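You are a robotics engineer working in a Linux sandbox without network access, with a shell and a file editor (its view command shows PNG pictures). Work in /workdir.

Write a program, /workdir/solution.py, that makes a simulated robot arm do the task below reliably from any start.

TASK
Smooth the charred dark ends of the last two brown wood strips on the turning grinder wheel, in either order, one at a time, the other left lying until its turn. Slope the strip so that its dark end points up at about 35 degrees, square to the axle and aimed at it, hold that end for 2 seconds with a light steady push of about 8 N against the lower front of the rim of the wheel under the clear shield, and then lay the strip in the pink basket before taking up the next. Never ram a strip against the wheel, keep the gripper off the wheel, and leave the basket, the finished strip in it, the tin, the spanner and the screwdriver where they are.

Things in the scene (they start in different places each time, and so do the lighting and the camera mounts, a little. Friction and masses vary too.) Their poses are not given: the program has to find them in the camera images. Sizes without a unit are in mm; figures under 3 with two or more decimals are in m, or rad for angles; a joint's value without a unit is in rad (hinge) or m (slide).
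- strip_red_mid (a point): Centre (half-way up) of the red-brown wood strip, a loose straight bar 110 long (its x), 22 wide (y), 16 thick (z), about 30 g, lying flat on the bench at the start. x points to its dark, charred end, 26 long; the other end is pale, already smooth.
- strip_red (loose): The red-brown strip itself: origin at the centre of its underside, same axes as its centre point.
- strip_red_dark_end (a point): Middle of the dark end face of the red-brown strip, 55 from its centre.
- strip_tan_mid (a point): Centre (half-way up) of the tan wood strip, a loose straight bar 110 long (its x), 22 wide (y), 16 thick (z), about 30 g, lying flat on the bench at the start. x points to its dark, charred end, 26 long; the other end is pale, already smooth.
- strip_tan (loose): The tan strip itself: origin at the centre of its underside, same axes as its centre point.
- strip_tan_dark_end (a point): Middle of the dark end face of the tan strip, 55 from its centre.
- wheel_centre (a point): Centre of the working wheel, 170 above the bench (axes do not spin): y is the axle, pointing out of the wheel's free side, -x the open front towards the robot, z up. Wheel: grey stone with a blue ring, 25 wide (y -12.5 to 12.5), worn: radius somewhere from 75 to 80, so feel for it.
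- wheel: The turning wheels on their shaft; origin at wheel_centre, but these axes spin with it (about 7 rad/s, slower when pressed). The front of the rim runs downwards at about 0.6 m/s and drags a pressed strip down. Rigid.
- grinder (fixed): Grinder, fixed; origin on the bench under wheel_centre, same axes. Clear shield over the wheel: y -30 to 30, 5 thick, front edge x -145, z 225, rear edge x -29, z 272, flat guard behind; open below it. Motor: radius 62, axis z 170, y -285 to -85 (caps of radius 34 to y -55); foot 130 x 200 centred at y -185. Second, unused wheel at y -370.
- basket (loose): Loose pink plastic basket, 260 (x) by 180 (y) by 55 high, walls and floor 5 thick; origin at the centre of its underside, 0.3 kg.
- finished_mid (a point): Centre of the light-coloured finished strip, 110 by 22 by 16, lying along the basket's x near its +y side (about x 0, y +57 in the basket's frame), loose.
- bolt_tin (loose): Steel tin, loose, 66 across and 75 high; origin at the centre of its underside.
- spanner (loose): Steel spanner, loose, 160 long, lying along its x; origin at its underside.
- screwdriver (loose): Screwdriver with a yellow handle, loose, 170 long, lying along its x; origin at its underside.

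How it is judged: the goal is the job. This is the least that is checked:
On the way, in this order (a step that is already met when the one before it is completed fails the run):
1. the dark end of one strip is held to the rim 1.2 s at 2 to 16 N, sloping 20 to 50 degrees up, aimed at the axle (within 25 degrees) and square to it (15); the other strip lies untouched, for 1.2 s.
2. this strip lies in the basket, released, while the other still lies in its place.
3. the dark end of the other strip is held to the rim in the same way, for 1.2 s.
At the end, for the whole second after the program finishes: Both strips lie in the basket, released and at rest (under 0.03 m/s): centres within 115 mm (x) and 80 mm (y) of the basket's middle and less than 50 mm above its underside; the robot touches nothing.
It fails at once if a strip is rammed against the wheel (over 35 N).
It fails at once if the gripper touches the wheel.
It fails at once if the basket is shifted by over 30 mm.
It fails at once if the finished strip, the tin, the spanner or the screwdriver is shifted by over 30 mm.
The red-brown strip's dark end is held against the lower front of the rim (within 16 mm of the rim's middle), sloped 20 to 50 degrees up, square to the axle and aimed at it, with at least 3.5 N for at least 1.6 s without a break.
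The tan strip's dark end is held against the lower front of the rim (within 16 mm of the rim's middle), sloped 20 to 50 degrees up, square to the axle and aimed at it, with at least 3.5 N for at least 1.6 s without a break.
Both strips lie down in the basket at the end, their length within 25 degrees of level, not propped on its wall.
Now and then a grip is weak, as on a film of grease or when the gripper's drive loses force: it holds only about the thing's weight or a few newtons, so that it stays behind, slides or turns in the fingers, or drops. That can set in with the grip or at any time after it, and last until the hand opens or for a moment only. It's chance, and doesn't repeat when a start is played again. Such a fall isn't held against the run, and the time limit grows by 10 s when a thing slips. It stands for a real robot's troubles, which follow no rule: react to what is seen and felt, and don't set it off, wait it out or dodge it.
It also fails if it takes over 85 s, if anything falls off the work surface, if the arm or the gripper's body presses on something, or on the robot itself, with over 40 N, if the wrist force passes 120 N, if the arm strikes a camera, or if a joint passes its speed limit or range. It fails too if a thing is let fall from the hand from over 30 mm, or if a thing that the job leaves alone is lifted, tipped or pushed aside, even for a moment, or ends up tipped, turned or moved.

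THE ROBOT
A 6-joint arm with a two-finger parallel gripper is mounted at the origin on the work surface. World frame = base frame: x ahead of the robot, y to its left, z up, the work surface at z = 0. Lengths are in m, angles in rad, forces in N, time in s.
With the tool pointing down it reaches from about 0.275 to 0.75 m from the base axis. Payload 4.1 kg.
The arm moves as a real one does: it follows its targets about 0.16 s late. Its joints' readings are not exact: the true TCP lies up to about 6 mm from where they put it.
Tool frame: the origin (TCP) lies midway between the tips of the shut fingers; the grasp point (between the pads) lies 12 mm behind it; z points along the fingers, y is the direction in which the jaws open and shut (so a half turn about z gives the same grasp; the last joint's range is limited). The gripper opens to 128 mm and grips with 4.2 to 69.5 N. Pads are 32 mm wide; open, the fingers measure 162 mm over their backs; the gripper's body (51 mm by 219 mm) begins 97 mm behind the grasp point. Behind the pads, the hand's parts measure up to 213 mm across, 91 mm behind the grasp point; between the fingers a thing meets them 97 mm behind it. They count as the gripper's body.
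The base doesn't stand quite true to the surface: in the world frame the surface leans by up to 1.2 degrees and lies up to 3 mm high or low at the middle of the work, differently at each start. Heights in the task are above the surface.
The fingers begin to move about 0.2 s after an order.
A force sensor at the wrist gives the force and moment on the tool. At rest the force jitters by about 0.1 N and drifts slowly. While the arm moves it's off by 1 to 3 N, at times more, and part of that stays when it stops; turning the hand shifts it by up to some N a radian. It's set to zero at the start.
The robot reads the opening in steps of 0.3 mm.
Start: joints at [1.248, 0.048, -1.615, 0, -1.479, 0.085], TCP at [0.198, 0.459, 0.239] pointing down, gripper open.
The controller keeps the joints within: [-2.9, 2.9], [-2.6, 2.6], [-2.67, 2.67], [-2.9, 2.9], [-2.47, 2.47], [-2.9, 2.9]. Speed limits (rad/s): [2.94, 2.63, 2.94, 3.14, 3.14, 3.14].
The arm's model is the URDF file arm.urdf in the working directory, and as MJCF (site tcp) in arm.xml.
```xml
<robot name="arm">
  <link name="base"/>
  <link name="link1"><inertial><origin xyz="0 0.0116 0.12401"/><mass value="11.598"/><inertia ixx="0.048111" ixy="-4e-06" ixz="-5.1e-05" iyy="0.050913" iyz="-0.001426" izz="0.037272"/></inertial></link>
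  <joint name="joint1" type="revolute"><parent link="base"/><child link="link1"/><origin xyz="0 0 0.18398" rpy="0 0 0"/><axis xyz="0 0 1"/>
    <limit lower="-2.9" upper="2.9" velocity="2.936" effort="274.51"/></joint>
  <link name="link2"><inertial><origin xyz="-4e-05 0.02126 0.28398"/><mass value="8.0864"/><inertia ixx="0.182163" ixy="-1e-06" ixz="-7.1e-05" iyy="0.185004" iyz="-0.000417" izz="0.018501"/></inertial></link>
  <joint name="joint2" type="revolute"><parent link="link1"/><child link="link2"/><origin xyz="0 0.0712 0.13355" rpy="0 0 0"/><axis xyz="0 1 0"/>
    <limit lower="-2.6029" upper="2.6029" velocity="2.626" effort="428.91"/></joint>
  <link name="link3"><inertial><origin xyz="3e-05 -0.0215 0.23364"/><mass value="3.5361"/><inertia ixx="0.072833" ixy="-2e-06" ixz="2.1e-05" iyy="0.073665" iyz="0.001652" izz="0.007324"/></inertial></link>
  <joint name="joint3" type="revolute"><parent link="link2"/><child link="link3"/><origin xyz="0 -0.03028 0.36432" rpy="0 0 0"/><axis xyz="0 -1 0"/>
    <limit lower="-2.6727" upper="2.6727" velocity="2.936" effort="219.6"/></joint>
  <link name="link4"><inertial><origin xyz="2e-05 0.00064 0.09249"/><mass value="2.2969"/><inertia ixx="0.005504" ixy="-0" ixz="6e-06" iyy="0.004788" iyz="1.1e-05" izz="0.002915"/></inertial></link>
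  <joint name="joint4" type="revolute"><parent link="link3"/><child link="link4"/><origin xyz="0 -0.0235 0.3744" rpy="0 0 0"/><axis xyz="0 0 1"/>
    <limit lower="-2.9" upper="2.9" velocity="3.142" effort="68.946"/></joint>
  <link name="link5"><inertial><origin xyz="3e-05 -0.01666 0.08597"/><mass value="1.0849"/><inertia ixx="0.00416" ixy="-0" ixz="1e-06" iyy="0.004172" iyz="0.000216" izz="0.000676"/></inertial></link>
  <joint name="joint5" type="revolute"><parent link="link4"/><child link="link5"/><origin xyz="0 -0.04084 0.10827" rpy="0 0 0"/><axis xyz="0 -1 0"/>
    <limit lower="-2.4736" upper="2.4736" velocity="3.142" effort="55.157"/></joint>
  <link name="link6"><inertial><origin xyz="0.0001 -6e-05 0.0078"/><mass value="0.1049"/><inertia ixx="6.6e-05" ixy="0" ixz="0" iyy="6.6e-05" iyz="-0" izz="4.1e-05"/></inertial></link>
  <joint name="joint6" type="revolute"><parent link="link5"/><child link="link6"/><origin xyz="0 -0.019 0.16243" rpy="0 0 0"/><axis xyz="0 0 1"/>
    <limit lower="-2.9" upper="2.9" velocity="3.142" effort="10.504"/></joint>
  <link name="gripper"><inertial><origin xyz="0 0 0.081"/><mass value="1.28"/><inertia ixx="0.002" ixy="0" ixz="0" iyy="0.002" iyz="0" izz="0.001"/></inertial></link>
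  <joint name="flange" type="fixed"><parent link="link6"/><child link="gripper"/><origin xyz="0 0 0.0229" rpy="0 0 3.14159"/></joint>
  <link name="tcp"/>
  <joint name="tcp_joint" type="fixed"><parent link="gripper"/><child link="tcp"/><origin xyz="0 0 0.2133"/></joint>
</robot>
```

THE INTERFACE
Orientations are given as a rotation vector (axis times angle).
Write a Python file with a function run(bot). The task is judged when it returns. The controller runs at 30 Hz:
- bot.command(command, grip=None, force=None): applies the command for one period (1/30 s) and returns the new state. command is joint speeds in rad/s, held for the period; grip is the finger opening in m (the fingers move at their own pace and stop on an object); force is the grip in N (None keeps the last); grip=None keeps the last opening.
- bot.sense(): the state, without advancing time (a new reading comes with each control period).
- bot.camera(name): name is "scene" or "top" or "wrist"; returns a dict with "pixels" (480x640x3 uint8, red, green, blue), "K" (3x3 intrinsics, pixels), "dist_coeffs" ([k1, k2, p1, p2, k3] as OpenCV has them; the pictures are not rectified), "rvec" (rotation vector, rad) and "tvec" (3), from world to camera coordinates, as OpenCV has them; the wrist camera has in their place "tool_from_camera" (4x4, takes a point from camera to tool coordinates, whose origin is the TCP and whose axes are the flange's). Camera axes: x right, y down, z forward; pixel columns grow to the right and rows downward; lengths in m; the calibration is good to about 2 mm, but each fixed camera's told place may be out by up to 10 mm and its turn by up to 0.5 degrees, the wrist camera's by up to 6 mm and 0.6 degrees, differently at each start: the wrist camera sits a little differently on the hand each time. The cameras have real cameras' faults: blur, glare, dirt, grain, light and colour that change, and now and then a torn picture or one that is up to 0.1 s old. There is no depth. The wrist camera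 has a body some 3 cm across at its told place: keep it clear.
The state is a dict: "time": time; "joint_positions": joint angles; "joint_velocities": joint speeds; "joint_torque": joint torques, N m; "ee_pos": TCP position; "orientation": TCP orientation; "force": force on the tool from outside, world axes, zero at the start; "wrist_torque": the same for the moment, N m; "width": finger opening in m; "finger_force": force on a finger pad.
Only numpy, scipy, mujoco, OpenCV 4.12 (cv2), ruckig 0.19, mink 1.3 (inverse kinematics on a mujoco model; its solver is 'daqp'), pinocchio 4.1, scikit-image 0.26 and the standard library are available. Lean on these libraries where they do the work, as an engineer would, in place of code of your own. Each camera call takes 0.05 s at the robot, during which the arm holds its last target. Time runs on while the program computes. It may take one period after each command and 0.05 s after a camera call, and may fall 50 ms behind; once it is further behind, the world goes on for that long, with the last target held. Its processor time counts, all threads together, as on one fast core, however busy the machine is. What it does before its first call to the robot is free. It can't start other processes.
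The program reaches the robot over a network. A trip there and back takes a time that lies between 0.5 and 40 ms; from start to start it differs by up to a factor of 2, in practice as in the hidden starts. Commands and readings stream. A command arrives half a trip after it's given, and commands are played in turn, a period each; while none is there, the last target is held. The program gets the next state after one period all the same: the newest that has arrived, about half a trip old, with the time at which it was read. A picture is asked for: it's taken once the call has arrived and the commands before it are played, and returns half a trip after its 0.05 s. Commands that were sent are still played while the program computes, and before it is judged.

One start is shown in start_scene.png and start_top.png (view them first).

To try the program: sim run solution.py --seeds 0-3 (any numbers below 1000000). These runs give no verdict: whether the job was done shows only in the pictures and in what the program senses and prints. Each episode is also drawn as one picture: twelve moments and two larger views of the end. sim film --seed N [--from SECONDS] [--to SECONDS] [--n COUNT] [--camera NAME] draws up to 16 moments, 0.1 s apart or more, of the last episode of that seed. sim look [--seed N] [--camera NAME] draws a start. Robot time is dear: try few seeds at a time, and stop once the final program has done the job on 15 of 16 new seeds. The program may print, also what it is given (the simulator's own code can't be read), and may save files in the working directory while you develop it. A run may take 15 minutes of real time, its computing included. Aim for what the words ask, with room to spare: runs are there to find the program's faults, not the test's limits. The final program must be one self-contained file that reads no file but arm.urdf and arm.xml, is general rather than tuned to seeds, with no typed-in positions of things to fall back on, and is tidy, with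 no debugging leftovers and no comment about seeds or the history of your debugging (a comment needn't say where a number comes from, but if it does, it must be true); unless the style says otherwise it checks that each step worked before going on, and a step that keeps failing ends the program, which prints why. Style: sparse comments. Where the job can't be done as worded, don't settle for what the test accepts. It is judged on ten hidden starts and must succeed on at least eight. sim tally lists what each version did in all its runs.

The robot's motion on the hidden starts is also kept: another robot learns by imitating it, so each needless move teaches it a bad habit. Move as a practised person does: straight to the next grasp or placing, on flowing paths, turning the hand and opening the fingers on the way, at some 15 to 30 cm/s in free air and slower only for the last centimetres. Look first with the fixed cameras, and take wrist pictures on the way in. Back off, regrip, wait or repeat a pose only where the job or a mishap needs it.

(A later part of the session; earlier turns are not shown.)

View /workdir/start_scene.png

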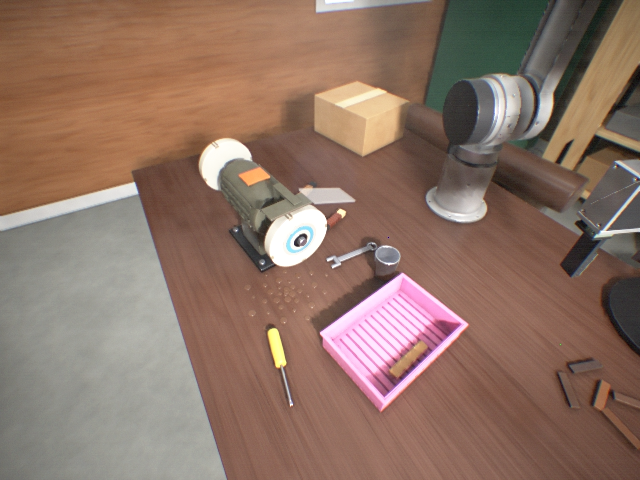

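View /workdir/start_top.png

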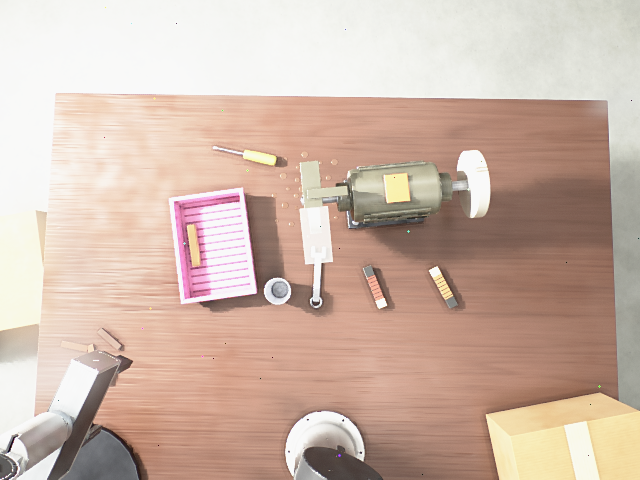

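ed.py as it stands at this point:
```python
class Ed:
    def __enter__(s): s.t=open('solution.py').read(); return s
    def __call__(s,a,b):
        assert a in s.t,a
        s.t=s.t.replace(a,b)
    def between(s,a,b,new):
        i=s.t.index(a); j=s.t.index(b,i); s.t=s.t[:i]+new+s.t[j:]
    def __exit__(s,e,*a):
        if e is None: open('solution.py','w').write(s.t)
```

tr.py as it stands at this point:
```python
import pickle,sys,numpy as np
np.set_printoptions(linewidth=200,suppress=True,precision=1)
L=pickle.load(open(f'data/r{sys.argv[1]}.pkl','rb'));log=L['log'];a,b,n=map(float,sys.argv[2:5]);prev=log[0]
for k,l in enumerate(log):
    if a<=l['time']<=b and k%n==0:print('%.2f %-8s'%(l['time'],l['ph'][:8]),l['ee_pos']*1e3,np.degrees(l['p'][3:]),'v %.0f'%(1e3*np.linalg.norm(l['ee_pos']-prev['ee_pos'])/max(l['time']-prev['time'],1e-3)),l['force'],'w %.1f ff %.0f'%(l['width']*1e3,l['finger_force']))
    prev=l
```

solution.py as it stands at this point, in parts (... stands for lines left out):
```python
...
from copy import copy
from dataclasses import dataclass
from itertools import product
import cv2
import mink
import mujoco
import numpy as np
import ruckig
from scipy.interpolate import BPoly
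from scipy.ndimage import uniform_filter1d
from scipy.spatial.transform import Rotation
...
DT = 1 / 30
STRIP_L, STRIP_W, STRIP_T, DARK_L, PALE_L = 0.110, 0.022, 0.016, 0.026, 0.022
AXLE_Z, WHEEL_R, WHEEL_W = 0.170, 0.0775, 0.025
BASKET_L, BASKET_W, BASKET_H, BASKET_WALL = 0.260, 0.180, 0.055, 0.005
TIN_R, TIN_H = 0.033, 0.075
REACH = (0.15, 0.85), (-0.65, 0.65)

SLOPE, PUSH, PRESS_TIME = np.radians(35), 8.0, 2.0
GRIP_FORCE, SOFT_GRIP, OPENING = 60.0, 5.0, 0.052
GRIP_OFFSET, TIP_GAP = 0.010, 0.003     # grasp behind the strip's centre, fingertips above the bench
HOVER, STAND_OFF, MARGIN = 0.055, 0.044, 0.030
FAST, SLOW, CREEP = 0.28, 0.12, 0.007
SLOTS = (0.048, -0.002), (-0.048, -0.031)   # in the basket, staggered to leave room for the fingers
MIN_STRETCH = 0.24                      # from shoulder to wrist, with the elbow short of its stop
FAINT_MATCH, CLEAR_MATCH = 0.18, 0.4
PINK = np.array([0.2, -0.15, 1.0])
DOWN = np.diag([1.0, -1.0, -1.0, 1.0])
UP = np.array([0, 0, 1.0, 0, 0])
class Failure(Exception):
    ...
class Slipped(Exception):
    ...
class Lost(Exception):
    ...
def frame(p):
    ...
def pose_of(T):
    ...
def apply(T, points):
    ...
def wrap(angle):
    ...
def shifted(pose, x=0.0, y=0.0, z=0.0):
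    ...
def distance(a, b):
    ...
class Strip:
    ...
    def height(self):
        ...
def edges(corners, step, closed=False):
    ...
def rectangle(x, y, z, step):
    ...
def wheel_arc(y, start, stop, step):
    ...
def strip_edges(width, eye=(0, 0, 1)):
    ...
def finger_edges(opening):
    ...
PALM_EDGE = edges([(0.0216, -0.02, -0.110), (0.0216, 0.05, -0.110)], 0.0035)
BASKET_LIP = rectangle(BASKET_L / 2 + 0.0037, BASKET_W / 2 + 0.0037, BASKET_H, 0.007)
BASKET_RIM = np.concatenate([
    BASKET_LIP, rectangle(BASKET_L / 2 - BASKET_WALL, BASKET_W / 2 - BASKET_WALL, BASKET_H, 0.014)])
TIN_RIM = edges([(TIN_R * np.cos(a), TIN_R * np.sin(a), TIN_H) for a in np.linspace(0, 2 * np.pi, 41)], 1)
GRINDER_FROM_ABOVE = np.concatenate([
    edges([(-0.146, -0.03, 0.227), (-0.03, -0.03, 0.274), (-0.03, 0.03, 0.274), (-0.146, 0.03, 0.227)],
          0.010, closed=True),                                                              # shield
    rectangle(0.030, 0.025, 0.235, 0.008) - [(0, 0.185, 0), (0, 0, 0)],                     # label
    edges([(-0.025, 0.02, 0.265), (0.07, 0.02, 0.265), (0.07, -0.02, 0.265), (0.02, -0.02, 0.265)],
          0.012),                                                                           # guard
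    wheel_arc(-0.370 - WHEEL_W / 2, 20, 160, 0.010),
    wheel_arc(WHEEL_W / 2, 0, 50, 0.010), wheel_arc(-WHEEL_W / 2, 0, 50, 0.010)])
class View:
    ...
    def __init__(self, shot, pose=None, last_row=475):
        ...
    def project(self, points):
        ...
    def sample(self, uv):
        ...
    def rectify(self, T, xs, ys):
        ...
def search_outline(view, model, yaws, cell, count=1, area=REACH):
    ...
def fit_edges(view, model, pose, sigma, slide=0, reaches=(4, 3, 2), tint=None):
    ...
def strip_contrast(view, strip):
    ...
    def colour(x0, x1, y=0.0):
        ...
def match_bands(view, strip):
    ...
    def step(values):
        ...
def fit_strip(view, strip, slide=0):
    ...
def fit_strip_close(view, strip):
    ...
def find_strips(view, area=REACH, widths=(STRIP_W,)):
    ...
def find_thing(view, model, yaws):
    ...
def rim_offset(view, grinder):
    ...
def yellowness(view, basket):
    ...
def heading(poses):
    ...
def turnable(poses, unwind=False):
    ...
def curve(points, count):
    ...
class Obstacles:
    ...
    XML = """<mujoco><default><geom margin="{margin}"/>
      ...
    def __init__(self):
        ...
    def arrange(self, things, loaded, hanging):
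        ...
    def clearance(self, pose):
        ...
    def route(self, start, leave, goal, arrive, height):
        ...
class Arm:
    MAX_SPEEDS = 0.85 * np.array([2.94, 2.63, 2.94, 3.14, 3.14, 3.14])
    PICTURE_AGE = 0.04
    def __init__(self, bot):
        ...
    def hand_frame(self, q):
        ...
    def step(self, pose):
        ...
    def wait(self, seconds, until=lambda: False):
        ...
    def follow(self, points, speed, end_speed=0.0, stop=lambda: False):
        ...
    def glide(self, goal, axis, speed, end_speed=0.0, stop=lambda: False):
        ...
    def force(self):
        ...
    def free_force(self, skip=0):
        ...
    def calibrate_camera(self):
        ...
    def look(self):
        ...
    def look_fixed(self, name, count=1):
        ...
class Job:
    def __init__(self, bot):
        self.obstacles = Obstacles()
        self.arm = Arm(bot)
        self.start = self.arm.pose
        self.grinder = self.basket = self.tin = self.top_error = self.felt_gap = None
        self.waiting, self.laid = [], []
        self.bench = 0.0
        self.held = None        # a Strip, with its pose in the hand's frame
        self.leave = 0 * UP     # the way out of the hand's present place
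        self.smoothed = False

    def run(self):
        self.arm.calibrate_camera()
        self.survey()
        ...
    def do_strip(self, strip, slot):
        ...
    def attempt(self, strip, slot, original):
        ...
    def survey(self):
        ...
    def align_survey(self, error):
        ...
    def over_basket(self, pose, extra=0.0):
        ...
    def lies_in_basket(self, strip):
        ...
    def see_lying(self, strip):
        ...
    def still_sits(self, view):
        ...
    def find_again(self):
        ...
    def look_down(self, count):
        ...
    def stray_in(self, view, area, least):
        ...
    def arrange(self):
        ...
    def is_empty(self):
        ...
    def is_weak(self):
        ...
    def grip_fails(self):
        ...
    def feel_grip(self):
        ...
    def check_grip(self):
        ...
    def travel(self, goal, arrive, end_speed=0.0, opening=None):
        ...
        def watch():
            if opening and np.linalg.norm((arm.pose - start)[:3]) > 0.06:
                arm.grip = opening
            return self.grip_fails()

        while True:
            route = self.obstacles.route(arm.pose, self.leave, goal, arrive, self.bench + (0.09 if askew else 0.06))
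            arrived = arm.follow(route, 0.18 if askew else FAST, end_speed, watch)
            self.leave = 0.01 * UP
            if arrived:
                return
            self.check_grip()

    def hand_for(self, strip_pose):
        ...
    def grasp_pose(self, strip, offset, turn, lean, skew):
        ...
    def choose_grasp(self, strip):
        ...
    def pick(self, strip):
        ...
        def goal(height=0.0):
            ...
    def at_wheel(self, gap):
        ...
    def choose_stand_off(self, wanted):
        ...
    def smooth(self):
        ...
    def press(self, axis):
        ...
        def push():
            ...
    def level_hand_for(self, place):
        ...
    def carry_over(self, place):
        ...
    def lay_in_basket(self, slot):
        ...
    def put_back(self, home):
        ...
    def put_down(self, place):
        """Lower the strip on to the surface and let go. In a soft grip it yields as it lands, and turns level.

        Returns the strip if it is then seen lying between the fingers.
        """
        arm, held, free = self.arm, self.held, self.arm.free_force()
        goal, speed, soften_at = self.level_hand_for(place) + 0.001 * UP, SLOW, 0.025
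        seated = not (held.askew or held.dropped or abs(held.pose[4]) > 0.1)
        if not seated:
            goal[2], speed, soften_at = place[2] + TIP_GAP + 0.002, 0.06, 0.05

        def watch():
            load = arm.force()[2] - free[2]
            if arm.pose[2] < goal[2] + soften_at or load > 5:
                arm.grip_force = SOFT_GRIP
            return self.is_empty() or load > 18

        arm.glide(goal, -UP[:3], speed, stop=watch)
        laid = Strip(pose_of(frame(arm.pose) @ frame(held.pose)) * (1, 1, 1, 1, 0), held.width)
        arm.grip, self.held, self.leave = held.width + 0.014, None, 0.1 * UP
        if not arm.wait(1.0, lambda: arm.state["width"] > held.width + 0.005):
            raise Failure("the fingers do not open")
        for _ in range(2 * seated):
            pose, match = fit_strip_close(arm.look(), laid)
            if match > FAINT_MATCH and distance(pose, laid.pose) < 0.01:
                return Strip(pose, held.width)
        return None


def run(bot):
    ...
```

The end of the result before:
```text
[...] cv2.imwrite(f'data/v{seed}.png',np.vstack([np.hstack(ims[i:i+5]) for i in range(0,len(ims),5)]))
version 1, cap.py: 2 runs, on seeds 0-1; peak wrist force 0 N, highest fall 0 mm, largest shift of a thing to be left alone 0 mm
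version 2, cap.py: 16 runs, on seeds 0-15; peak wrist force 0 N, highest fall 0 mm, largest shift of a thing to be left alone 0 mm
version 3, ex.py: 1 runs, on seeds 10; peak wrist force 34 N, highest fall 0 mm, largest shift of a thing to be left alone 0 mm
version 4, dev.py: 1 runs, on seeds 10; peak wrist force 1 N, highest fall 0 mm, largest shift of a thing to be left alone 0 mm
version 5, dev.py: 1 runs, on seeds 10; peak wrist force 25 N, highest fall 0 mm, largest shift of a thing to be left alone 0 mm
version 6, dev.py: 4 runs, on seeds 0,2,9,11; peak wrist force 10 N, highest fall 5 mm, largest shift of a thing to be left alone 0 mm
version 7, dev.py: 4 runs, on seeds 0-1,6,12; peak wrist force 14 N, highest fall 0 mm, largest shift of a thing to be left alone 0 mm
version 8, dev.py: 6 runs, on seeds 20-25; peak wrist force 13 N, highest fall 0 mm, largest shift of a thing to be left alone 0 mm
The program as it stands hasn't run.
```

```bash
cd /workdir && python - <<'E'
from ed import Ed
with Ed() as r:
    r("GRIP_OFFSET, TIP_GAP = 0.010, 0.003 ","GRIP_OFFSET, TIP_GAP = 0.010, 0.004 ")
    r("goal[2], speed, soften_at = place[2] + TIP_GAP + 0.002, 0.06, 0.05","goal[2], speed, soften_at = place[2] + TIP_GAP + 0.001, 0.06, 0.05")
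    r("""            self.leave = 0.01 * UP
            if arrived:
                return
            self.check_grip()
""","""            self.leave = 0 * UP
            if arrived:
                return
            self.check_grip()
            arrive = arrive * min(1, np.linalg.norm((goal - arm.pose)[:3]) / 0.2)
""")
E
cat > fault.py <<'E'

_FAULT=_os.environ.get('FAULT') or open('/workdir/fault.txt').read().split()
_st2=Arm.step
_f={'t0':None,'done':False}
def _step2(s,p):
    ph,delay,kind=_FAULT[0],float(_FAULT[1]),_FAULT[2]
    if _ph[-1]==ph and _f['t0'] is None: _f['t0']=s.state['time']
    if _f['t0'] is not None and not _f['done'] and s.state['time']>_f['t0']+delay:
        _f.setdefault('t1',s.state['time'])
        if s.state['time']<_f['t1']+0.25:
            g=s.grip; s.grip=0.03; _st2(s,p); s.grip=g; return
        _f['done']=True; _say('FAULT injected')
    _st2(s,p)
Arm.step=_step2
E
cat > gof.sh <<'E'
cat solution.py hooks.py fault.py > devf.py
echo "$2 $3 open" > fault.txt
sim run devf.py --seeds $1 | grep -v '^1 run'; mv data/last.pkl data/r$1.pkl; python rep.py $1 -v
E
bash gof.sh 30 press 2.5
```

```text
seed 30: stopped at 7.87 s: the arm or the gripper's body pressed on something with over 40 N (gripper body/arm wrist3 on grinder_c8) (7.87 s, 0.34 s of it while the program computed)
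  peaks (forces smoothed over 0.04 s; joint_speed as a share of its limit): {'wrist_N': 43.46, 'joint_speed': 0.24}
  printed:
    this grip does not suit the wheel: putting the strip down
seed 30 drawn, picture: /workdir/pics/film_36_30.png
 0.00 survey
 0.00 pick
 0.00 choose_grasp ((0.02, 0, np.float64(0.4886921905584123), 0), np.float64(0.022296726918313282))
 3.77    bands see_lying d [ 11.1   2.2   3.1 -11.7] p [ 0.4557 -0.1207  0.0111 -0.7128] match 0.83
 3.85    bands see_lying d [11.1  2.8  3.  -9. ] p [ 0.4557 -0.1201  0.011  -0.7101] match 0.83
 5.05 smooth
 5.05 EXC smooth Slipped('this grip does not suit the wheel')
 5.05 put_back
 5.05 put_down
 7.52 find_again
  pick t 0.8-5.0 maxF 3.7;  put_down t 5.1-7.5 maxF 19.6;
  cmd speed max [0.6 0.6 0.7 0.5 0.6 0.8] [3.2, 1.2, 1.2, 5.2, 3.3, 1.2] q3min -2.608 q5max -0.58
```

View /workdir/pics/film_36_30.png

View /workdir/data/v30.png

```bash
cd /workdir && cat plan.py; python tr.py 30 3.5 8 4
```

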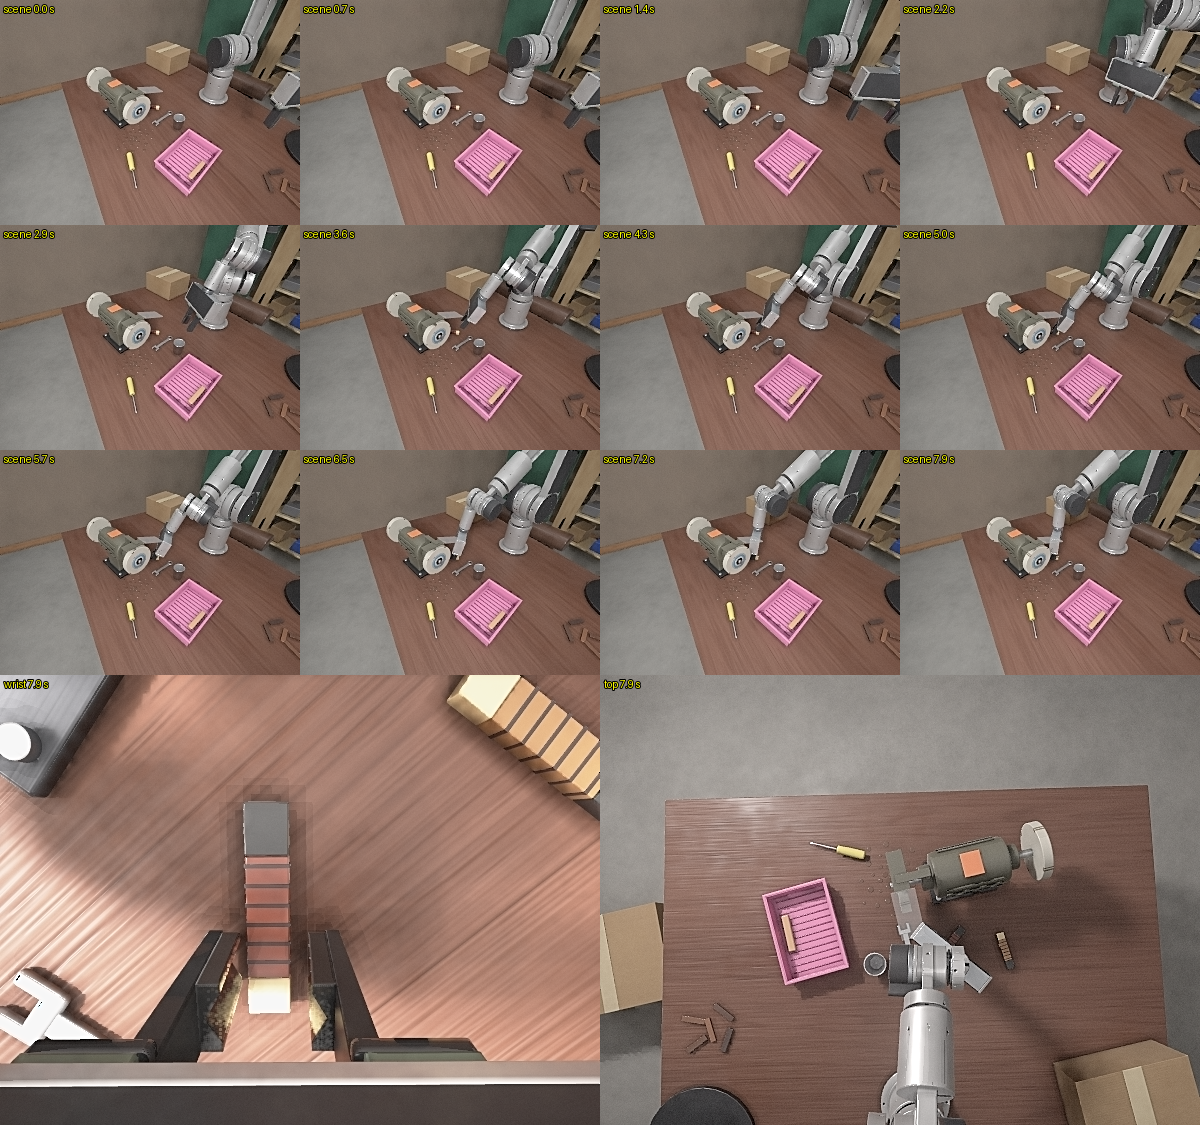

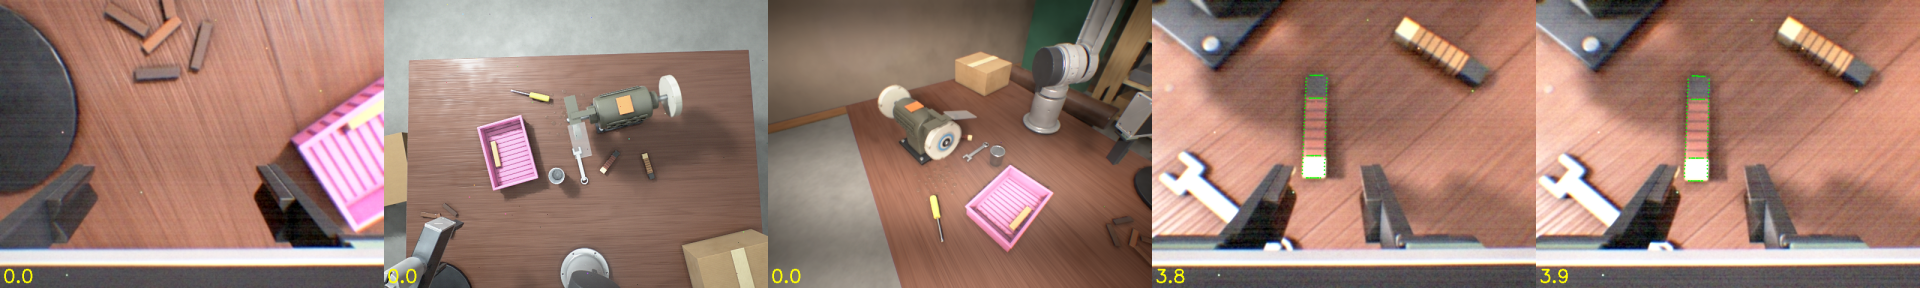

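```text
import pickle,time,sys
from solution import *
np.set_printoptions(linewidth=200,suppress=True,precision=2)
class Bot:
    def __init__(s,d): s.d=d
    def sense(s): return s.d['s']
    def camera(s,n): return dict(s.d[n],pixels=s.d[n]['pixels']/2+s.d[n+'2']['pixels']/2) if n=='top' else s.d[n]
    def command(s,*a): return s.d['s']
ims=[]
for i in range(16):
    j=Job(Bot(pickle.load(open(f'data/s{i}.pkl','rb'))));j.survey();a=j.arm;P=[];Q=[];o=[]
    st0=a.step
    def st(p): st0(p);P.append(p);Q.append(a.target.copy())
    a.step=st
    def tr(*x):
        n=len(P);p0=a.pose;t=time.time();pts=j.obstacles.route(a.pose,j.leave,x[0],x[1],0) if j.arrange() is None else 0;t=time.time()-t
        j.travel(*x);p=np.array(P[n:]);q=np.array(Q[n:])
        o.append('%.2f/%.1fs/c%.0f/v%.1f/%dms'%(np.linalg.norm(np.diff(p[:,:3],axis=0),axis=1).sum()/np.linalg.norm(p[-1,:3]-p0[:3]),len(p)/30,1e3*min(map(j.obstacles.clearance,p)),abs(np.diff(q,axis=0)).max()*30,t*1e3))
    for slot in SLOTS:
      try:
        s=j.waiting.pop(0);j.arrange();g,room=j.choose_grasp(s);o.append(str(np.array(g)))
        gp=turnable(j.grasp_pose(s,*g),True);tr(shifted(gp,z=HOVER),.04*UP,.03);a.glide(gp,UP[:3],.1)
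        j.held=Strip(np.array([g[0],0,.005,0,0]));j.leave=.08*UP;b=np.r_[frame(j.grinder)[:3, :3] @ (-0.04, 0, 0.01), 0, -0.1]
        tr(j.at_wheel(so:=j.choose_stand_off(STAND_OFF+.01-g[0])),b,.04);ax=frame(a.pose)[:3,0];a.glide(j.at_wheel(0),ax,.1);a.glide(j.at_wheel(.02),ax,.1,.08);j.leave=b;o.append('so%.0f'%(so*1e3))
        pl=j.level_hand_for(shifted(j.basket,*slot,.005));tr(pl+.085*UP,.04*UP,.04);a.glide(pl,UP[:3],.1);j.held=None;j.leave=.1*UP
      except Failure as e: o.append('FAIL');j.held=None
    if not Q:print(i,o);ims.append(np.zeros((400,480,3),np.uint8));continue
    Q=np.array(Q);print(i,*o,'q3 %.3f q6 %.2f'%(Q[:,2].min(),abs(Q[:,5]).max()))
    P=np.array(P);v=View(a.bot.d['top']);im=np.full((400,480,3),255,np.uint8)
    f=lambda p:np.c_[260-p[:,1]*500,400-(p[:,0]-.1)*500].astype(np.int32)
    for m,p in((GRINDER_FROM_ABOVE,j.grinder),(BASKET_RIM,j.basket),(TIN_RIM,j.tin)):
        for q in f(apply(frame(p),m[:,0])):cv2.circle(im,tuple(map(int,q)),1,(0,0,0),-1)
    cv2.polylines(im,[f(P)],False,(255,0,0),1,cv2.LINE_AA);cv2.polylines(im,[np.c_[260-P[:,1]*500,130-P[:,2]*500].astype(np.int32)],False,(0,0,255),1,cv2.LINE_AA);ims.append(im)
cv2.imwrite('z1.png',np.vstack([np.hstack(ims[i:i+4]) for i in range(0,16,4)]))
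3.58 pick     [392.8 -79.4  77.5] [-40.2  28. ] v 196 [ 2.5 -1.5 -0.1] w 51.9 ff 0
3.88 pick     [400.3 -95.   59.7] [-40.2  28. ] v 50 [ 1.5 -0.3  0. ] w 51.9 ff 0
4.02 pick     [403.7 -94.1  61.3] [-40.3  28. ] v 35 [ 1.8 -0.3  0.8] w 51.9 ff 0
4.15 pick     [410.  -94.4  59.8] [-40.5  28. ] v 66 [ 0.9 -0.5  0.9] w 51.9 ff 0
4.28 pick     [420.2 -96.1  51.8] [-40.7  28. ] v 113 [ 1.9 -0.5  1.1] w 51.9 ff 0
4.42 pick     [430.6 -98.8  39.7] [-40.7  28. ] v 124 [ 1.7 -0.2  0.9] w 51.9 ff 0
4.55 pick     [ 437.2 -103.    25.8] [-40.7  28. ] v 114 [ 2.9 -0.6 -0.2] w 51.9 ff 0
4.68 pick     [ 438.4 -106.6   15.4] [-40.7  28. ] v 56 [ 2.1 -0.5 -0.5] w 51.9 ff 0
4.82 pick     [ 440.2 -106.9   14.7] [-40.7  28. ] v 26 [ 1.5 -0.2 -0.1] w 51.9 ff 0
4.95 pick     [ 442.6 -106.3   17.1] [-40.7  28. ] v 17 [ 2.1 -0.1  0.5] w 39.0 ff 0
5.08 put_down [ 443.  -106.3   17.3] [-40.7  28. ] v 3 [0.4 0.8 7.9] w 20.7 ff 60
5.22 put_down [ 442.9 -106.5   16.7] [-40.7  27.2] v 4 [0.4 1.2 8.8] w 21.8 ff 5
5.35 put_down [ 442.6 -106.3   16.1] [-40.7  25.7] v 7 [ 2.5 -1.2  8.1] w 22.1 ff 5
5.48 put_down [ 442.6 -106.6   15.8] [-40.7  24.2] v 4 [ 1.9 -0.1  0.9] w 21.8 ff 5
5.62 put_down [ 442.9 -107.    15.4] [-40.7  22.7] v 5 [ 1.4 -0.3  2.1] w 21.8 ff 5
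5.75 put_down [ 442.9 -107.3   15.1] [-40.7  21.1] v 3 [ 2.1 -0.3  1. ] w 21.8 ff 5
5.88 put_down [ 443.  -107.6   14.9] [-40.7  19.6] v 2 [ 1.5 -0.1  0.7] w 21.8 ff 5
6.02 put_down [ 443.1 -107.8   14.6] [-40.7  18.1] v 3 [ 1.5 -0.4  0.8] w 21.8 ff 5
6.15 put_down [ 443.3 -108.    14.5] [-40.7  16.6] v 3 [ 1.8 -0.6  0.8] w 21.8 ff 5
6.28 put_down [ 442.8 -108.2   13.9] [-40.7  15. ] v 7 [ 1.7  1.1 -3.8] w 21.8 ff 5
6.42 put_down [ 442.1 -108.4   13.2] [-40.7  13.5] v 8 [ 0.5  2.  -7.2] w 22.1 ff 5
6.55 put_down [ 441.6 -108.5   12.5] [-40.7  12. ] v 6 [-0.   2.5 -9.3] w 22.1 ff 5
6.68 put_down [ 441.2 -108.6   11.9] [-40.7  10.4] v 5 [ -0.5   2.3 -11.4] w 22.1 ff 5
6.82 put_down [ 441.1 -108.6   11.4] [-40.7   8.9] v 3 [  0.2  -1.8 -10.6] w 22.1 ff 5
6.95 put_down [ 442.8 -108.8   11.8] [-40.7   7.4] v 11 [ 0.7 -0.  -7.1] w 22.1 ff 5
7.08 put_down [ 444.3 -109.1   12. ] [-40.7   6. ] v 9 [ 1.5 -0.1 -1.9] w 22.1 ff 5
7.22 put_down [ 445.4 -109.4   11.4] [-40.7   5.7] v 12 [ 1.6 -0.   1. ] w 22.1 ff 5
7.35 put_down [ 445.8 -109.8    9.5] [-40.7   5.7] v 13 [2.8 0.3 9.4] w 22.1 ff 5
7.48 put_down [ 445.1 -109.5    9. ] [-40.7   5.7] v 19 [ 1.8 -0.8 -0.2] w 24.5 ff 0
7.62 find_aga [ 443.8 -109.1    8.4] [-40.7   5.7] v 8 [ 1.9 -0.3  0. ] w 35.2 ff 0
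7.75 find_aga [ 442.9 -109.     8.8] [-40.7   5.7] v 13 [ 2.  -0.5 -0.4] w 36.0 ff 0
```

```bash
cd /workdir && cat > dist.py <<'E'
import pickle,time,sys,os
from solution import *
np.set_printoptions(linewidth=200,suppress=True,precision=3)
s0=pickle.load(open('data/s0.pkl','rb'))
class Bot:
    def __init__(s,d): s.d=d
    def sense(s): return s0['s']
    def camera(s,n): return s.d[n]
    def command(s,*a): return s0['s']
out={}
for i in [*range(16),20,21,22,23,24,25,30]:
    if i<16:
        d=pickle.load(open(f'data/s{i}.pkl','rb'));d['top']=dict(d['top'],pixels=d['top']['pixels']/2+d['top2']['pixels']/2)
    else:
        P=[p[1] for p in pickle.load(open(f'data/r{i}.pkl','rb'))['pics'] if 'rvec' in p[1]];d=dict(top=P[0],scene=P[1])
    j=Job(Bot(d));j.survey();G=np.linalg.inv(frame(j.grinder))
    rel=lambda p:pose_of(G@frame(p))[[0,1,3]]
    out[i]=(j.grinder,j.basket,j.tin,[s.pose for s in j.waiting])
    print(i,j.grinder[[0,1,3]],'tin',rel(j.tin)[:2],'bask',rel(j.basket),*[rel(s.pose) for s in j.waiting],'|',*[s.pose[[0,1,3]] for s in j.waiting])
pickle.dump(out,open('data/dist.pkl','wb'))
s=j.waiting.pop(0);j.arrange()
for off in (0.002,.01,.019,.028,.036):
  for skew in (0,.2,-.2):
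    for lean in (0,.1,.2):
        p=turnable(j.grasp_pose(s,off,0,lean,skew),True)
        print(off,skew,lean,np.array([j.obstacles.clearance(shifted(p,z=z)) for z in np.linspace(0,HOVER,6)])*1e3)
E
python dist.py
```

```text
0 [ 0.643  0.01  -0.005] tin [-0.24   0.112] bask [-0.152  0.304  0.395] [-0.184 -0.128  2.248] [-0.2   -0.277  0.413] | [ 0.459 -0.116  2.243] [ 0.442 -0.266  0.408]
1 [0.628 0.079 0.333] tin [-0.205  0.123] bask [-0.026  0.251 -0.397] [-0.265 -0.124  2.895] [-0.308 -0.286 -0.535] | [ 0.418 -0.124 -3.055] [ 0.43  -0.291 -0.202]
2 [0.629 0.012 0.031] tin [-0.213  0.123] bask [-0.09   0.294  0.449] [-0.183 -0.131  2.486] [-0.208 -0.282 -0.833] | [ 0.451 -0.124  2.517] [ 0.43  -0.276 -0.802]
3 [0.61  0.002 0.204] tin [-0.177  0.138] bask [-0.031  0.32  -0.169] [-0.223 -0.103  2.965] [-0.221 -0.27  -0.814] | [ 0.413 -0.144 -3.114] [ 0.449 -0.307 -0.611]
4 [0.645 0.033 0.021] tin [-0.238  0.095] bask [-0.115  0.299  0.448] [-0.213 -0.166  3.078] [-0.204 -0.309 -0.604] | [ 0.435 -0.137 -3.184] [ 0.448 -0.28  -0.582]
5 [0.642 0.052 0.094] tin [-0.235  0.098] bask [-0.076  0.28   0.003] [-0.252 -0.165 -0.929] [-0.264 -0.29   2.56 ] | [ 0.407 -0.137 -0.836] [ 0.406 -0.262  2.653]
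6 [0.633 0.015 0.134] tin [-0.225  0.118] bask [-0.056  0.313 -0.25 ] [-0.189 -0.125 -0.425] [-0.229 -0.293 -2.635] | [ 0.462 -0.135 -0.291] [ 0.445 -0.306 -2.5  ]
7 [0.632 0.057 0.083] tin [-0.23   0.077] bask [-0.107  0.254  0.421] [-0.222 -0.162  2.668] [-0.206 -0.328  0.502] | [ 0.424 -0.123  2.751] [ 0.454 -0.288  0.586]
8 [0.627 0.065 0.269] tin [-0.208  0.102] bask [-0.06   0.278 -0.258] [-0.219 -0.156 -0.5  ] [-0.303 -0.286  2.441] | [ 0.457 -0.144 -0.23 ] [ 0.411 -0.292  2.71 ]
Traceback (most recent call last):
  File "/workdir/dist.py", line 16, in <module>
    j=Job(Bot(d));j.survey();G=np.linalg.inv(frame(j.grinder))
                  ~~~~~~~~^^
  File "/workdir/solution.py", line 661, in survey
    raise Failure("the top camera does not show the grinder, the basket and two strips")
solution.Failure: the top camera does not show the grinder, the basket and two strips
```

```bash
cd /workdir && cat > t9.py <<'E'
import pickle
from solution import *
np.set_printoptions(linewidth=200,suppress=True,precision=3)
d=pickle.load(open('data/s9.pkl','rb'));print(d.keys())
for nm,px in(('a',d['top']['pixels']),('b',d['top2']['pixels']),('ab',d['top']['pixels']/2+d['top2']['pixels']/2)):
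    v=View(dict(d['top'],pixels=px))
    for m,y in((GRINDER_FROM_ABOVE, range(-50, 51, 2)),(BASKET_RIM, np.arange(-90, 90, 2.5))):
        g,=search_outline(v,m,y,.004);print(nm,g,fit_edges(v,m,g,(0.01, 0.01, 0.003, 0.05, 0)))
    print([(s.pose,s.score) for s in find_strips(v)])
cv2.imwrite('z1.png',cv2.resize(np.hstack([d['top']['pixels'],d['top2']['pixels']])[...,::-1],None,fx=1.3,fy=1.3))
E
python t9.py
```

View /workdir/z1.png

```text
dict_keys(['s', 'scene', 'top', 'wrist', 'top2', 'scene2'])
a [0.658 0.018 0.    0.279 0.   ] (array([ 0.658,  0.019,  0.002,  0.265, -0.   ]), np.float64(0.8468468468468469))
a [0.542 0.326 0.    0.044 0.   ] (array([ 0.541,  0.328, -0.   ,  0.04 , -0.   ]), np.float64(0.38421052631578945))
[(array([ 0.458, -0.113,  0.008,  0.756, -0.   ]), np.float64(0.7646730159277328)), (array([ 0.416, -0.284,  0.008,  2.363, -0.   ]), np.float64(0.5405386585965112))]
b [0.658 0.018 0.    0.279 0.   ] (array([ 0.658,  0.019,  0.002,  0.265, -0.   ]), np.float64(0.8828828828828829))
b [0.542 0.326 0.    0.044 0.   ] (array([ 0.541,  0.328, -0.   ,  0.038, -0.   ]), np.float64(0.4105263157894737))
[(array([ 0.458, -0.114,  0.008,  0.752, -0.   ]), np.float64(0.8176153067778668)), (array([ 0.416, -0.284,  0.008,  2.363, -0.   ]), np.float64(0.6340962284039949))]
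ab [0.658 0.018 0.    0.279 0.   ] (array([ 0.658,  0.019,  0.002,  0.265, -0.   ]), np.float64(0.8828828828828829))
ab [0.542 0.326 0.    0.044 0.   ] (array([ 0.541,  0.326, -0.   ,  0.025, -0.   ]), np.float64(0.4842105263157895))
[(array([ 0.458, -0.113,  0.008,  0.753, -0.   ]), np.float64(0.7940216752459539)), (array([ 0.416, -0.284,  0.008,  2.363, -0.   ]), np.float64(0.5771075789891047))]
```

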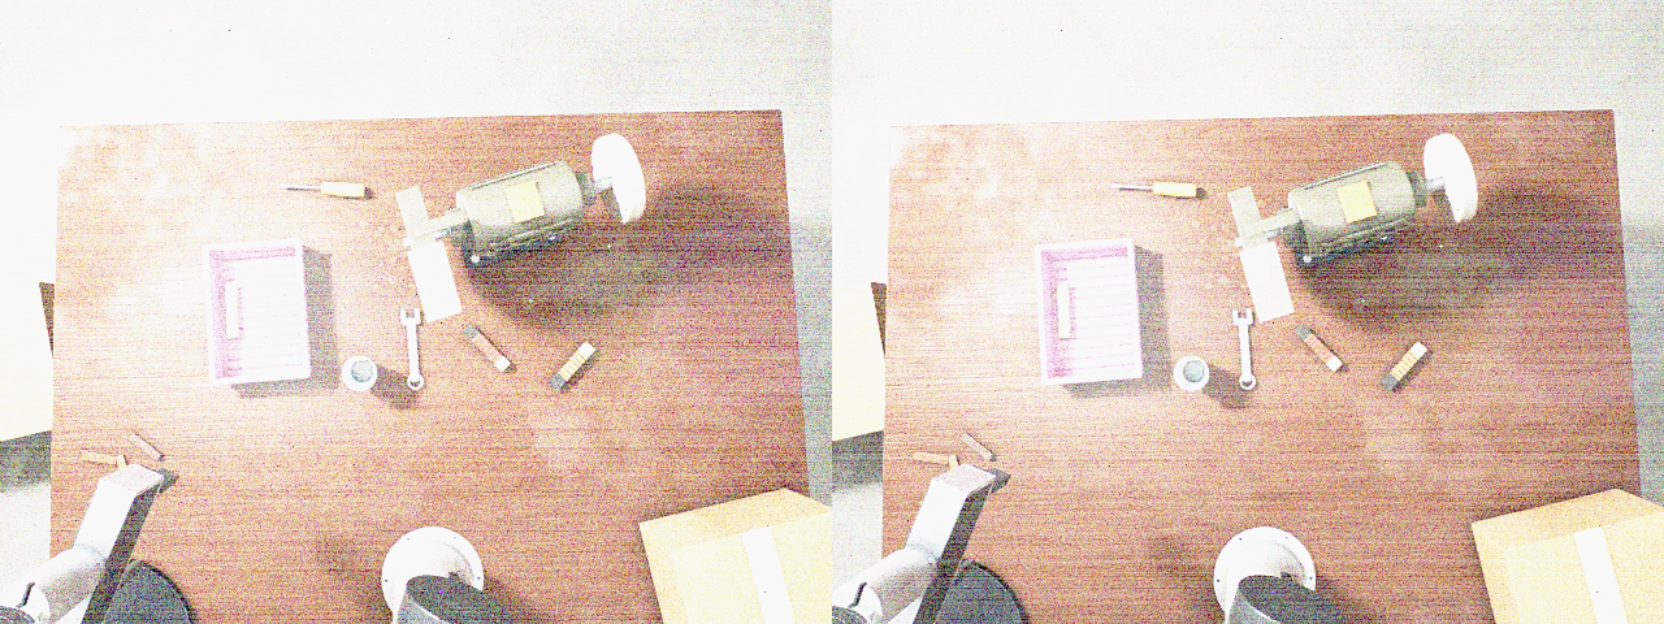

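```bash
cd /workdir && python - <<'E'
from ed import Ed
with Ed() as r:
    r("def find_thing(view, model, yaws):","def find_thing(view, model, yaws, least):")
    r("if hits > 0.55 else None","if hits > least else None")
    r("for count in (3, 6, 9):","for count, least in ((3, 0.55), (6, 0.45), (9, 0.35)):")
    r("range(-50, 51, 2))","range(-50, 51, 2), least)")
    r("np.arange(-90, 90, 2.5))","np.arange(-90, 90, 2.5), least)")
    r("TIN_RIM, [0])","TIN_RIM, [0], 0.35)")
E
python dist.py
```

```text
0 [ 0.643  0.01  -0.005] tin [-0.24   0.112] bask [-0.152  0.304  0.395] [-0.184 -0.128  2.248] [-0.2   -0.277  0.413] | [ 0.459 -0.116  2.243] [ 0.442 -0.266  0.408]
1 [0.628 0.079 0.333] tin [-0.205  0.123] bask [-0.026  0.251 -0.397] [-0.265 -0.124  2.895] [-0.308 -0.286 -0.535] | [ 0.418 -0.124 -3.055] [ 0.43  -0.291 -0.202]
2 [0.629 0.012 0.031] tin [-0.213  0.123] bask [-0.09   0.294  0.449] [-0.183 -0.131  2.486] [-0.208 -0.282 -0.833] | [ 0.451 -0.124  2.517] [ 0.43  -0.276 -0.802]
3 [0.61  0.002 0.204] tin [-0.177  0.138] bask [-0.031  0.32  -0.169] [-0.223 -0.103  2.965] [-0.221 -0.27  -0.814] | [ 0.413 -0.144 -3.114] [ 0.449 -0.307 -0.611]
4 [0.645 0.033 0.021] tin [-0.238  0.095] bask [-0.115  0.299  0.448] [-0.213 -0.166  3.078] [-0.204 -0.309 -0.604] | [ 0.435 -0.137 -3.184] [ 0.448 -0.28  -0.582]
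5 [0.642 0.052 0.094] tin [-0.235  0.098] bask [-0.076  0.28   0.003] [-0.252 -0.165 -0.929] [-0.264 -0.29   2.56 ] | [ 0.407 -0.137 -0.836] [ 0.406 -0.262  2.653]
6 [0.633 0.015 0.134] tin [-0.225  0.118] bask [-0.056  0.313 -0.25 ] [-0.189 -0.125 -0.425] [-0.229 -0.293 -2.635] | [ 0.462 -0.135 -0.291] [ 0.445 -0.306 -2.5  ]
7 [0.632 0.057 0.083] tin [-0.23   0.077] bask [-0.107  0.254  0.421] [-0.222 -0.162  2.668] [-0.206 -0.328  0.502] | [ 0.424 -0.123  2.751] [ 0.454 -0.288  0.586]
8 [0.627 0.065 0.269] tin [-0.208  0.102] bask [-0.06   0.278 -0.258] [-0.219 -0.156 -0.5  ] [-0.303 -0.286  2.441] | [ 0.457 -0.144 -0.23 ] [ 0.411 -0.292  2.71 ]
9 [0.658 0.019 0.265] tin [-0.201  0.175] bask [-0.033  0.326 -0.24 ] [-0.228 -0.076  0.488] [-0.313 -0.229  2.098] | [ 0.458 -0.113  0.753] [ 0.416 -0.284  2.363]
10 [0.652 0.005 0.046] tin [-0.238  0.117] bask [-0.11   0.32  -0.111] [-0.223 -0.143  2.816] [-0.236 -0.259  0.565] | [ 0.436 -0.148  2.863] [ 0.429 -0.265  0.611]
11 [0.604 0.032 0.012] tin [-0.216  0.087] bask [-0.116  0.254  0.277] [-0.203 -0.147 -0.669] [-0.155 -0.311 -3.141] | [ 0.403 -0.118 -0.657] [ 0.453 -0.281 -3.129]
12 [0.618 0.074 0.061] tin [-0.203  0.074] bask [-0.106  0.24   0.093] [-0.203 -0.2   -3.115] [-0.182 -0.327 -0.784] | [ 0.427 -0.138 -3.055] [ 0.456 -0.264 -0.724]
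13 [0.655 0.063 0.088] tin [-0.232  0.094] bask [-0.115  0.275  0.096] [-0.251 -0.152 -2.667] [-0.216 -0.305 -0.981] | [ 0.419 -0.111 -2.579] [ 0.467 -0.26  -0.893]
14 [0.639 0.03  0.305] tin [-0.195  0.161] bask [-0.03   0.3   -0.301] [-0.235 -0.089  0.095] [-0.289 -0.23   2.064] | [ 0.441 -0.126  0.4  ] [ 0.432 -0.276  2.369]
15 [0.639 0.056 0.016] tin [-0.229  0.065] bask [-0.099  0.23   0.087] [-0.203 -0.198 -0.297] [-0.21  -0.314 -2.516] | [ 0.439 -0.145 -0.281] [ 0.434 -0.261 -2.5  ]
20 [0.618 0.023 0.183] tin [-0.198  0.125] bask [-0.089  0.272  0.196] [-0.222 -0.148  0.7  ] [-0.229 -0.286  2.549] | [ 0.427 -0.163  0.884] [ 0.445 -0.3    2.732]
21 [0.654 0.048 0.024] tin [-0.238  0.082] bask [-0.145  0.286 -0.016] [-0.208 -0.15  -0.72 ] [-0.191 -0.315 -2.841] | [ 0.45  -0.107 -0.697] [ 0.471 -0.271 -2.817]
22 [0.624 0.004 0.222] tin [-0.202  0.145] bask [-0.06   0.304 -0.102] [-0.218 -0.076  0.386] [-0.28  -0.236  2.149] | [ 0.428 -0.118  0.607] [ 0.402 -0.288  2.37 ]
23 [0.636 0.037 0.031] tin [-0.229  0.083] bask [-0.12   0.256  0.162] [-0.198 -0.158  2.832] [-0.203 -0.324 -0.551] | [ 0.443 -0.127  2.863] [ 0.444 -0.293 -0.52 ]
24 [0.613 0.031 0.18 ] tin [-0.199  0.138] bask [-0.084  0.32  -0.299] [-0.205 -0.116  2.806] [-0.221 -0.254 -0.93 ] | [ 0.432 -0.12   2.986] [ 0.442 -0.258 -0.75 ]
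25 [ 0.613 -0.008  0.134] tin [-0.203  0.155] bask [-0.054  0.302  0.106] [-0.23  -0.11  -2.514] [-0.244 -0.26   0.384] | [ 0.4   -0.148 -2.381] [ 0.406 -0.299  0.518]
30 [0.609 0.024 0.212] tin [-0.192  0.117] bask [-0.054  0.291  0.043] [-0.191 -0.109 -0.913] [-0.246 -0.263 -3.092] | [ 0.445 -0.123 -0.701] [ 0.424 -0.285 -2.881]
0.002 0 0 [16.346  6.974 -2.197 -9.655 -9.655 -9.655]
0.002 0 0.1 [ 15.416   4.416  -6.584 -17.584 -26.34  -26.34 ]
0.002 0 0.2 [ 13.827   2.826  -8.174 -19.174 -26.339 -26.339]
0.002 0.2 0 [ 14.87    3.871  -7.129 -18.13  -21.319 -21.319]
0.002 0.2 0.1 [ 13.657   2.657  -8.343 -19.343 -21.319 -21.319]
0.002 0.2 0.2 [ 10.673  -0.108 -10.889 -12.088 -12.088 -12.088]
0.002 -0.2 0 [17.886 17.886 10.357  6.277  6.277  6.277]
0.002 -0.2 0.1 [ 17.095   6.181  -3.201 -12.014 -14.874 -14.874]
0.002 -0.2 0.2 [ 17.071   6.071  -4.929 -15.929 -26.929 -34.695]
0.01 0 0 [ 14.87    3.871  -6.614 -15.785 -15.984 -15.984]
0.01 0 0.1 [ 14.617   3.617  -7.383 -18.383 -26.34  -26.339]
0.01 0 0.2 [ 12.237   1.238  -9.763 -20.763 -24.948 -24.948]
0.01 0.2 0 [ 14.871   3.87   -7.129 -18.13  -22.909 -22.909]
0.01 0.2 0.1 [ 12.874   1.874  -9.126 -20.126 -22.908 -22.909]
0.01 0.2 0.2 [10.672 -0.109 -7.251 -7.251 -7.251 -7.251]
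0.01 -0.2 0 [21.283 13.172  5.061 -0.052 -0.051 -0.052]
0.01 -0.2 0.1 [ 16.263   5.264  -5.736 -16.737 -20.999 -20.999]
0.01 -0.2 0.2 [ 15.513   4.513  -6.487 -17.487 -28.487 -33.106]
0.019 0 0 [ 14.87    3.87   -7.129 -18.129 -23.103 -23.103]
0.019 0 0.1 [ 13.719   2.719  -8.281 -19.281 -26.339 -26.339]
0.019 0 0.2 [ 10.672  -0.109 -10.889 -19.485 -19.484 -19.484]
0.019 0.2 0 [ 14.871   3.871  -7.13  -18.129 -24.697 -24.696]
0.019 0.2 0.1 [ 11.993   0.993 -10.007 -18.423 -18.424 -18.424]
0.019 0.2 0.2 [10.672 -0.1   -1.808 -1.808 -1.809 -1.809]
0.019 -0.2 0 [16.211  7.214 -0.897 -7.172 -7.172 -7.171]
0.019 -0.2 0.1 [ 15.383   4.384  -6.617 -17.617 -27.89  -27.89 ]
0.019 -0.2 0.2 [ 13.761   2.761  -8.239 -19.239 -30.239 -31.318]
0.028 0 0 [ 14.871   3.87   -7.13  -18.13  -26.34  -26.34 ]
0.028 0 0.1 [ 12.82    1.82   -9.18  -20.18  -26.339 -26.339]
0.028 0 0.2 [ 10.672  -0.109 -10.889 -14.021 -14.02  -14.021]
0.028 0.2 0 [ 14.87    3.87   -7.13  -18.129 -26.485 -26.485]
0.028 0.2 0.1 [ 11.742   0.797 -10.149 -12.934 -12.934 -12.934]
0.028 0.2 0.2 [11.213  4.679  3.634  3.633  3.633  3.633]
0.028 -0.2 0 [ 14.871   3.871  -6.855 -14.291 -14.291 -14.291]
0.028 -0.2 0.1 [ 14.503   3.502  -7.498 -18.498 -29.498 -29.53 ]
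0.028 -0.2 0.2 [ 12.009   1.008  -9.992 -20.992 -28.801 -28.801]
0.036 0 0 [ 14.871   3.871  -7.13  -18.13  -26.339 -26.339]
0.036 0 0.1 [ 12.021   1.021  -9.979 -20.979 -22.649 -22.649]
0.036 0 0.2 [10.673 -0.109 -9.164 -9.164 -9.164 -9.164]
0.036 0.2 0 [ 14.87    3.87   -7.13  -18.129 -24.823 -24.823]
0.036 0.2 0.1 [11.742  0.796 -8.054 -8.054 -8.054 -8.054]
0.036 0.2 0.2 [13.54   9.215  8.471  8.471  8.47   8.47 ]
0.036 -0.2 0 [ 14.87    3.87   -7.13  -18.13  -20.619 -20.619]
0.036 -0.2 0.1 [ 13.72    2.72   -8.281 -19.28  -27.94  -27.94 ]
0.036 -0.2 0.2 [ 10.672  -0.109 -10.889 -21.67  -23.927 -23.927]
```

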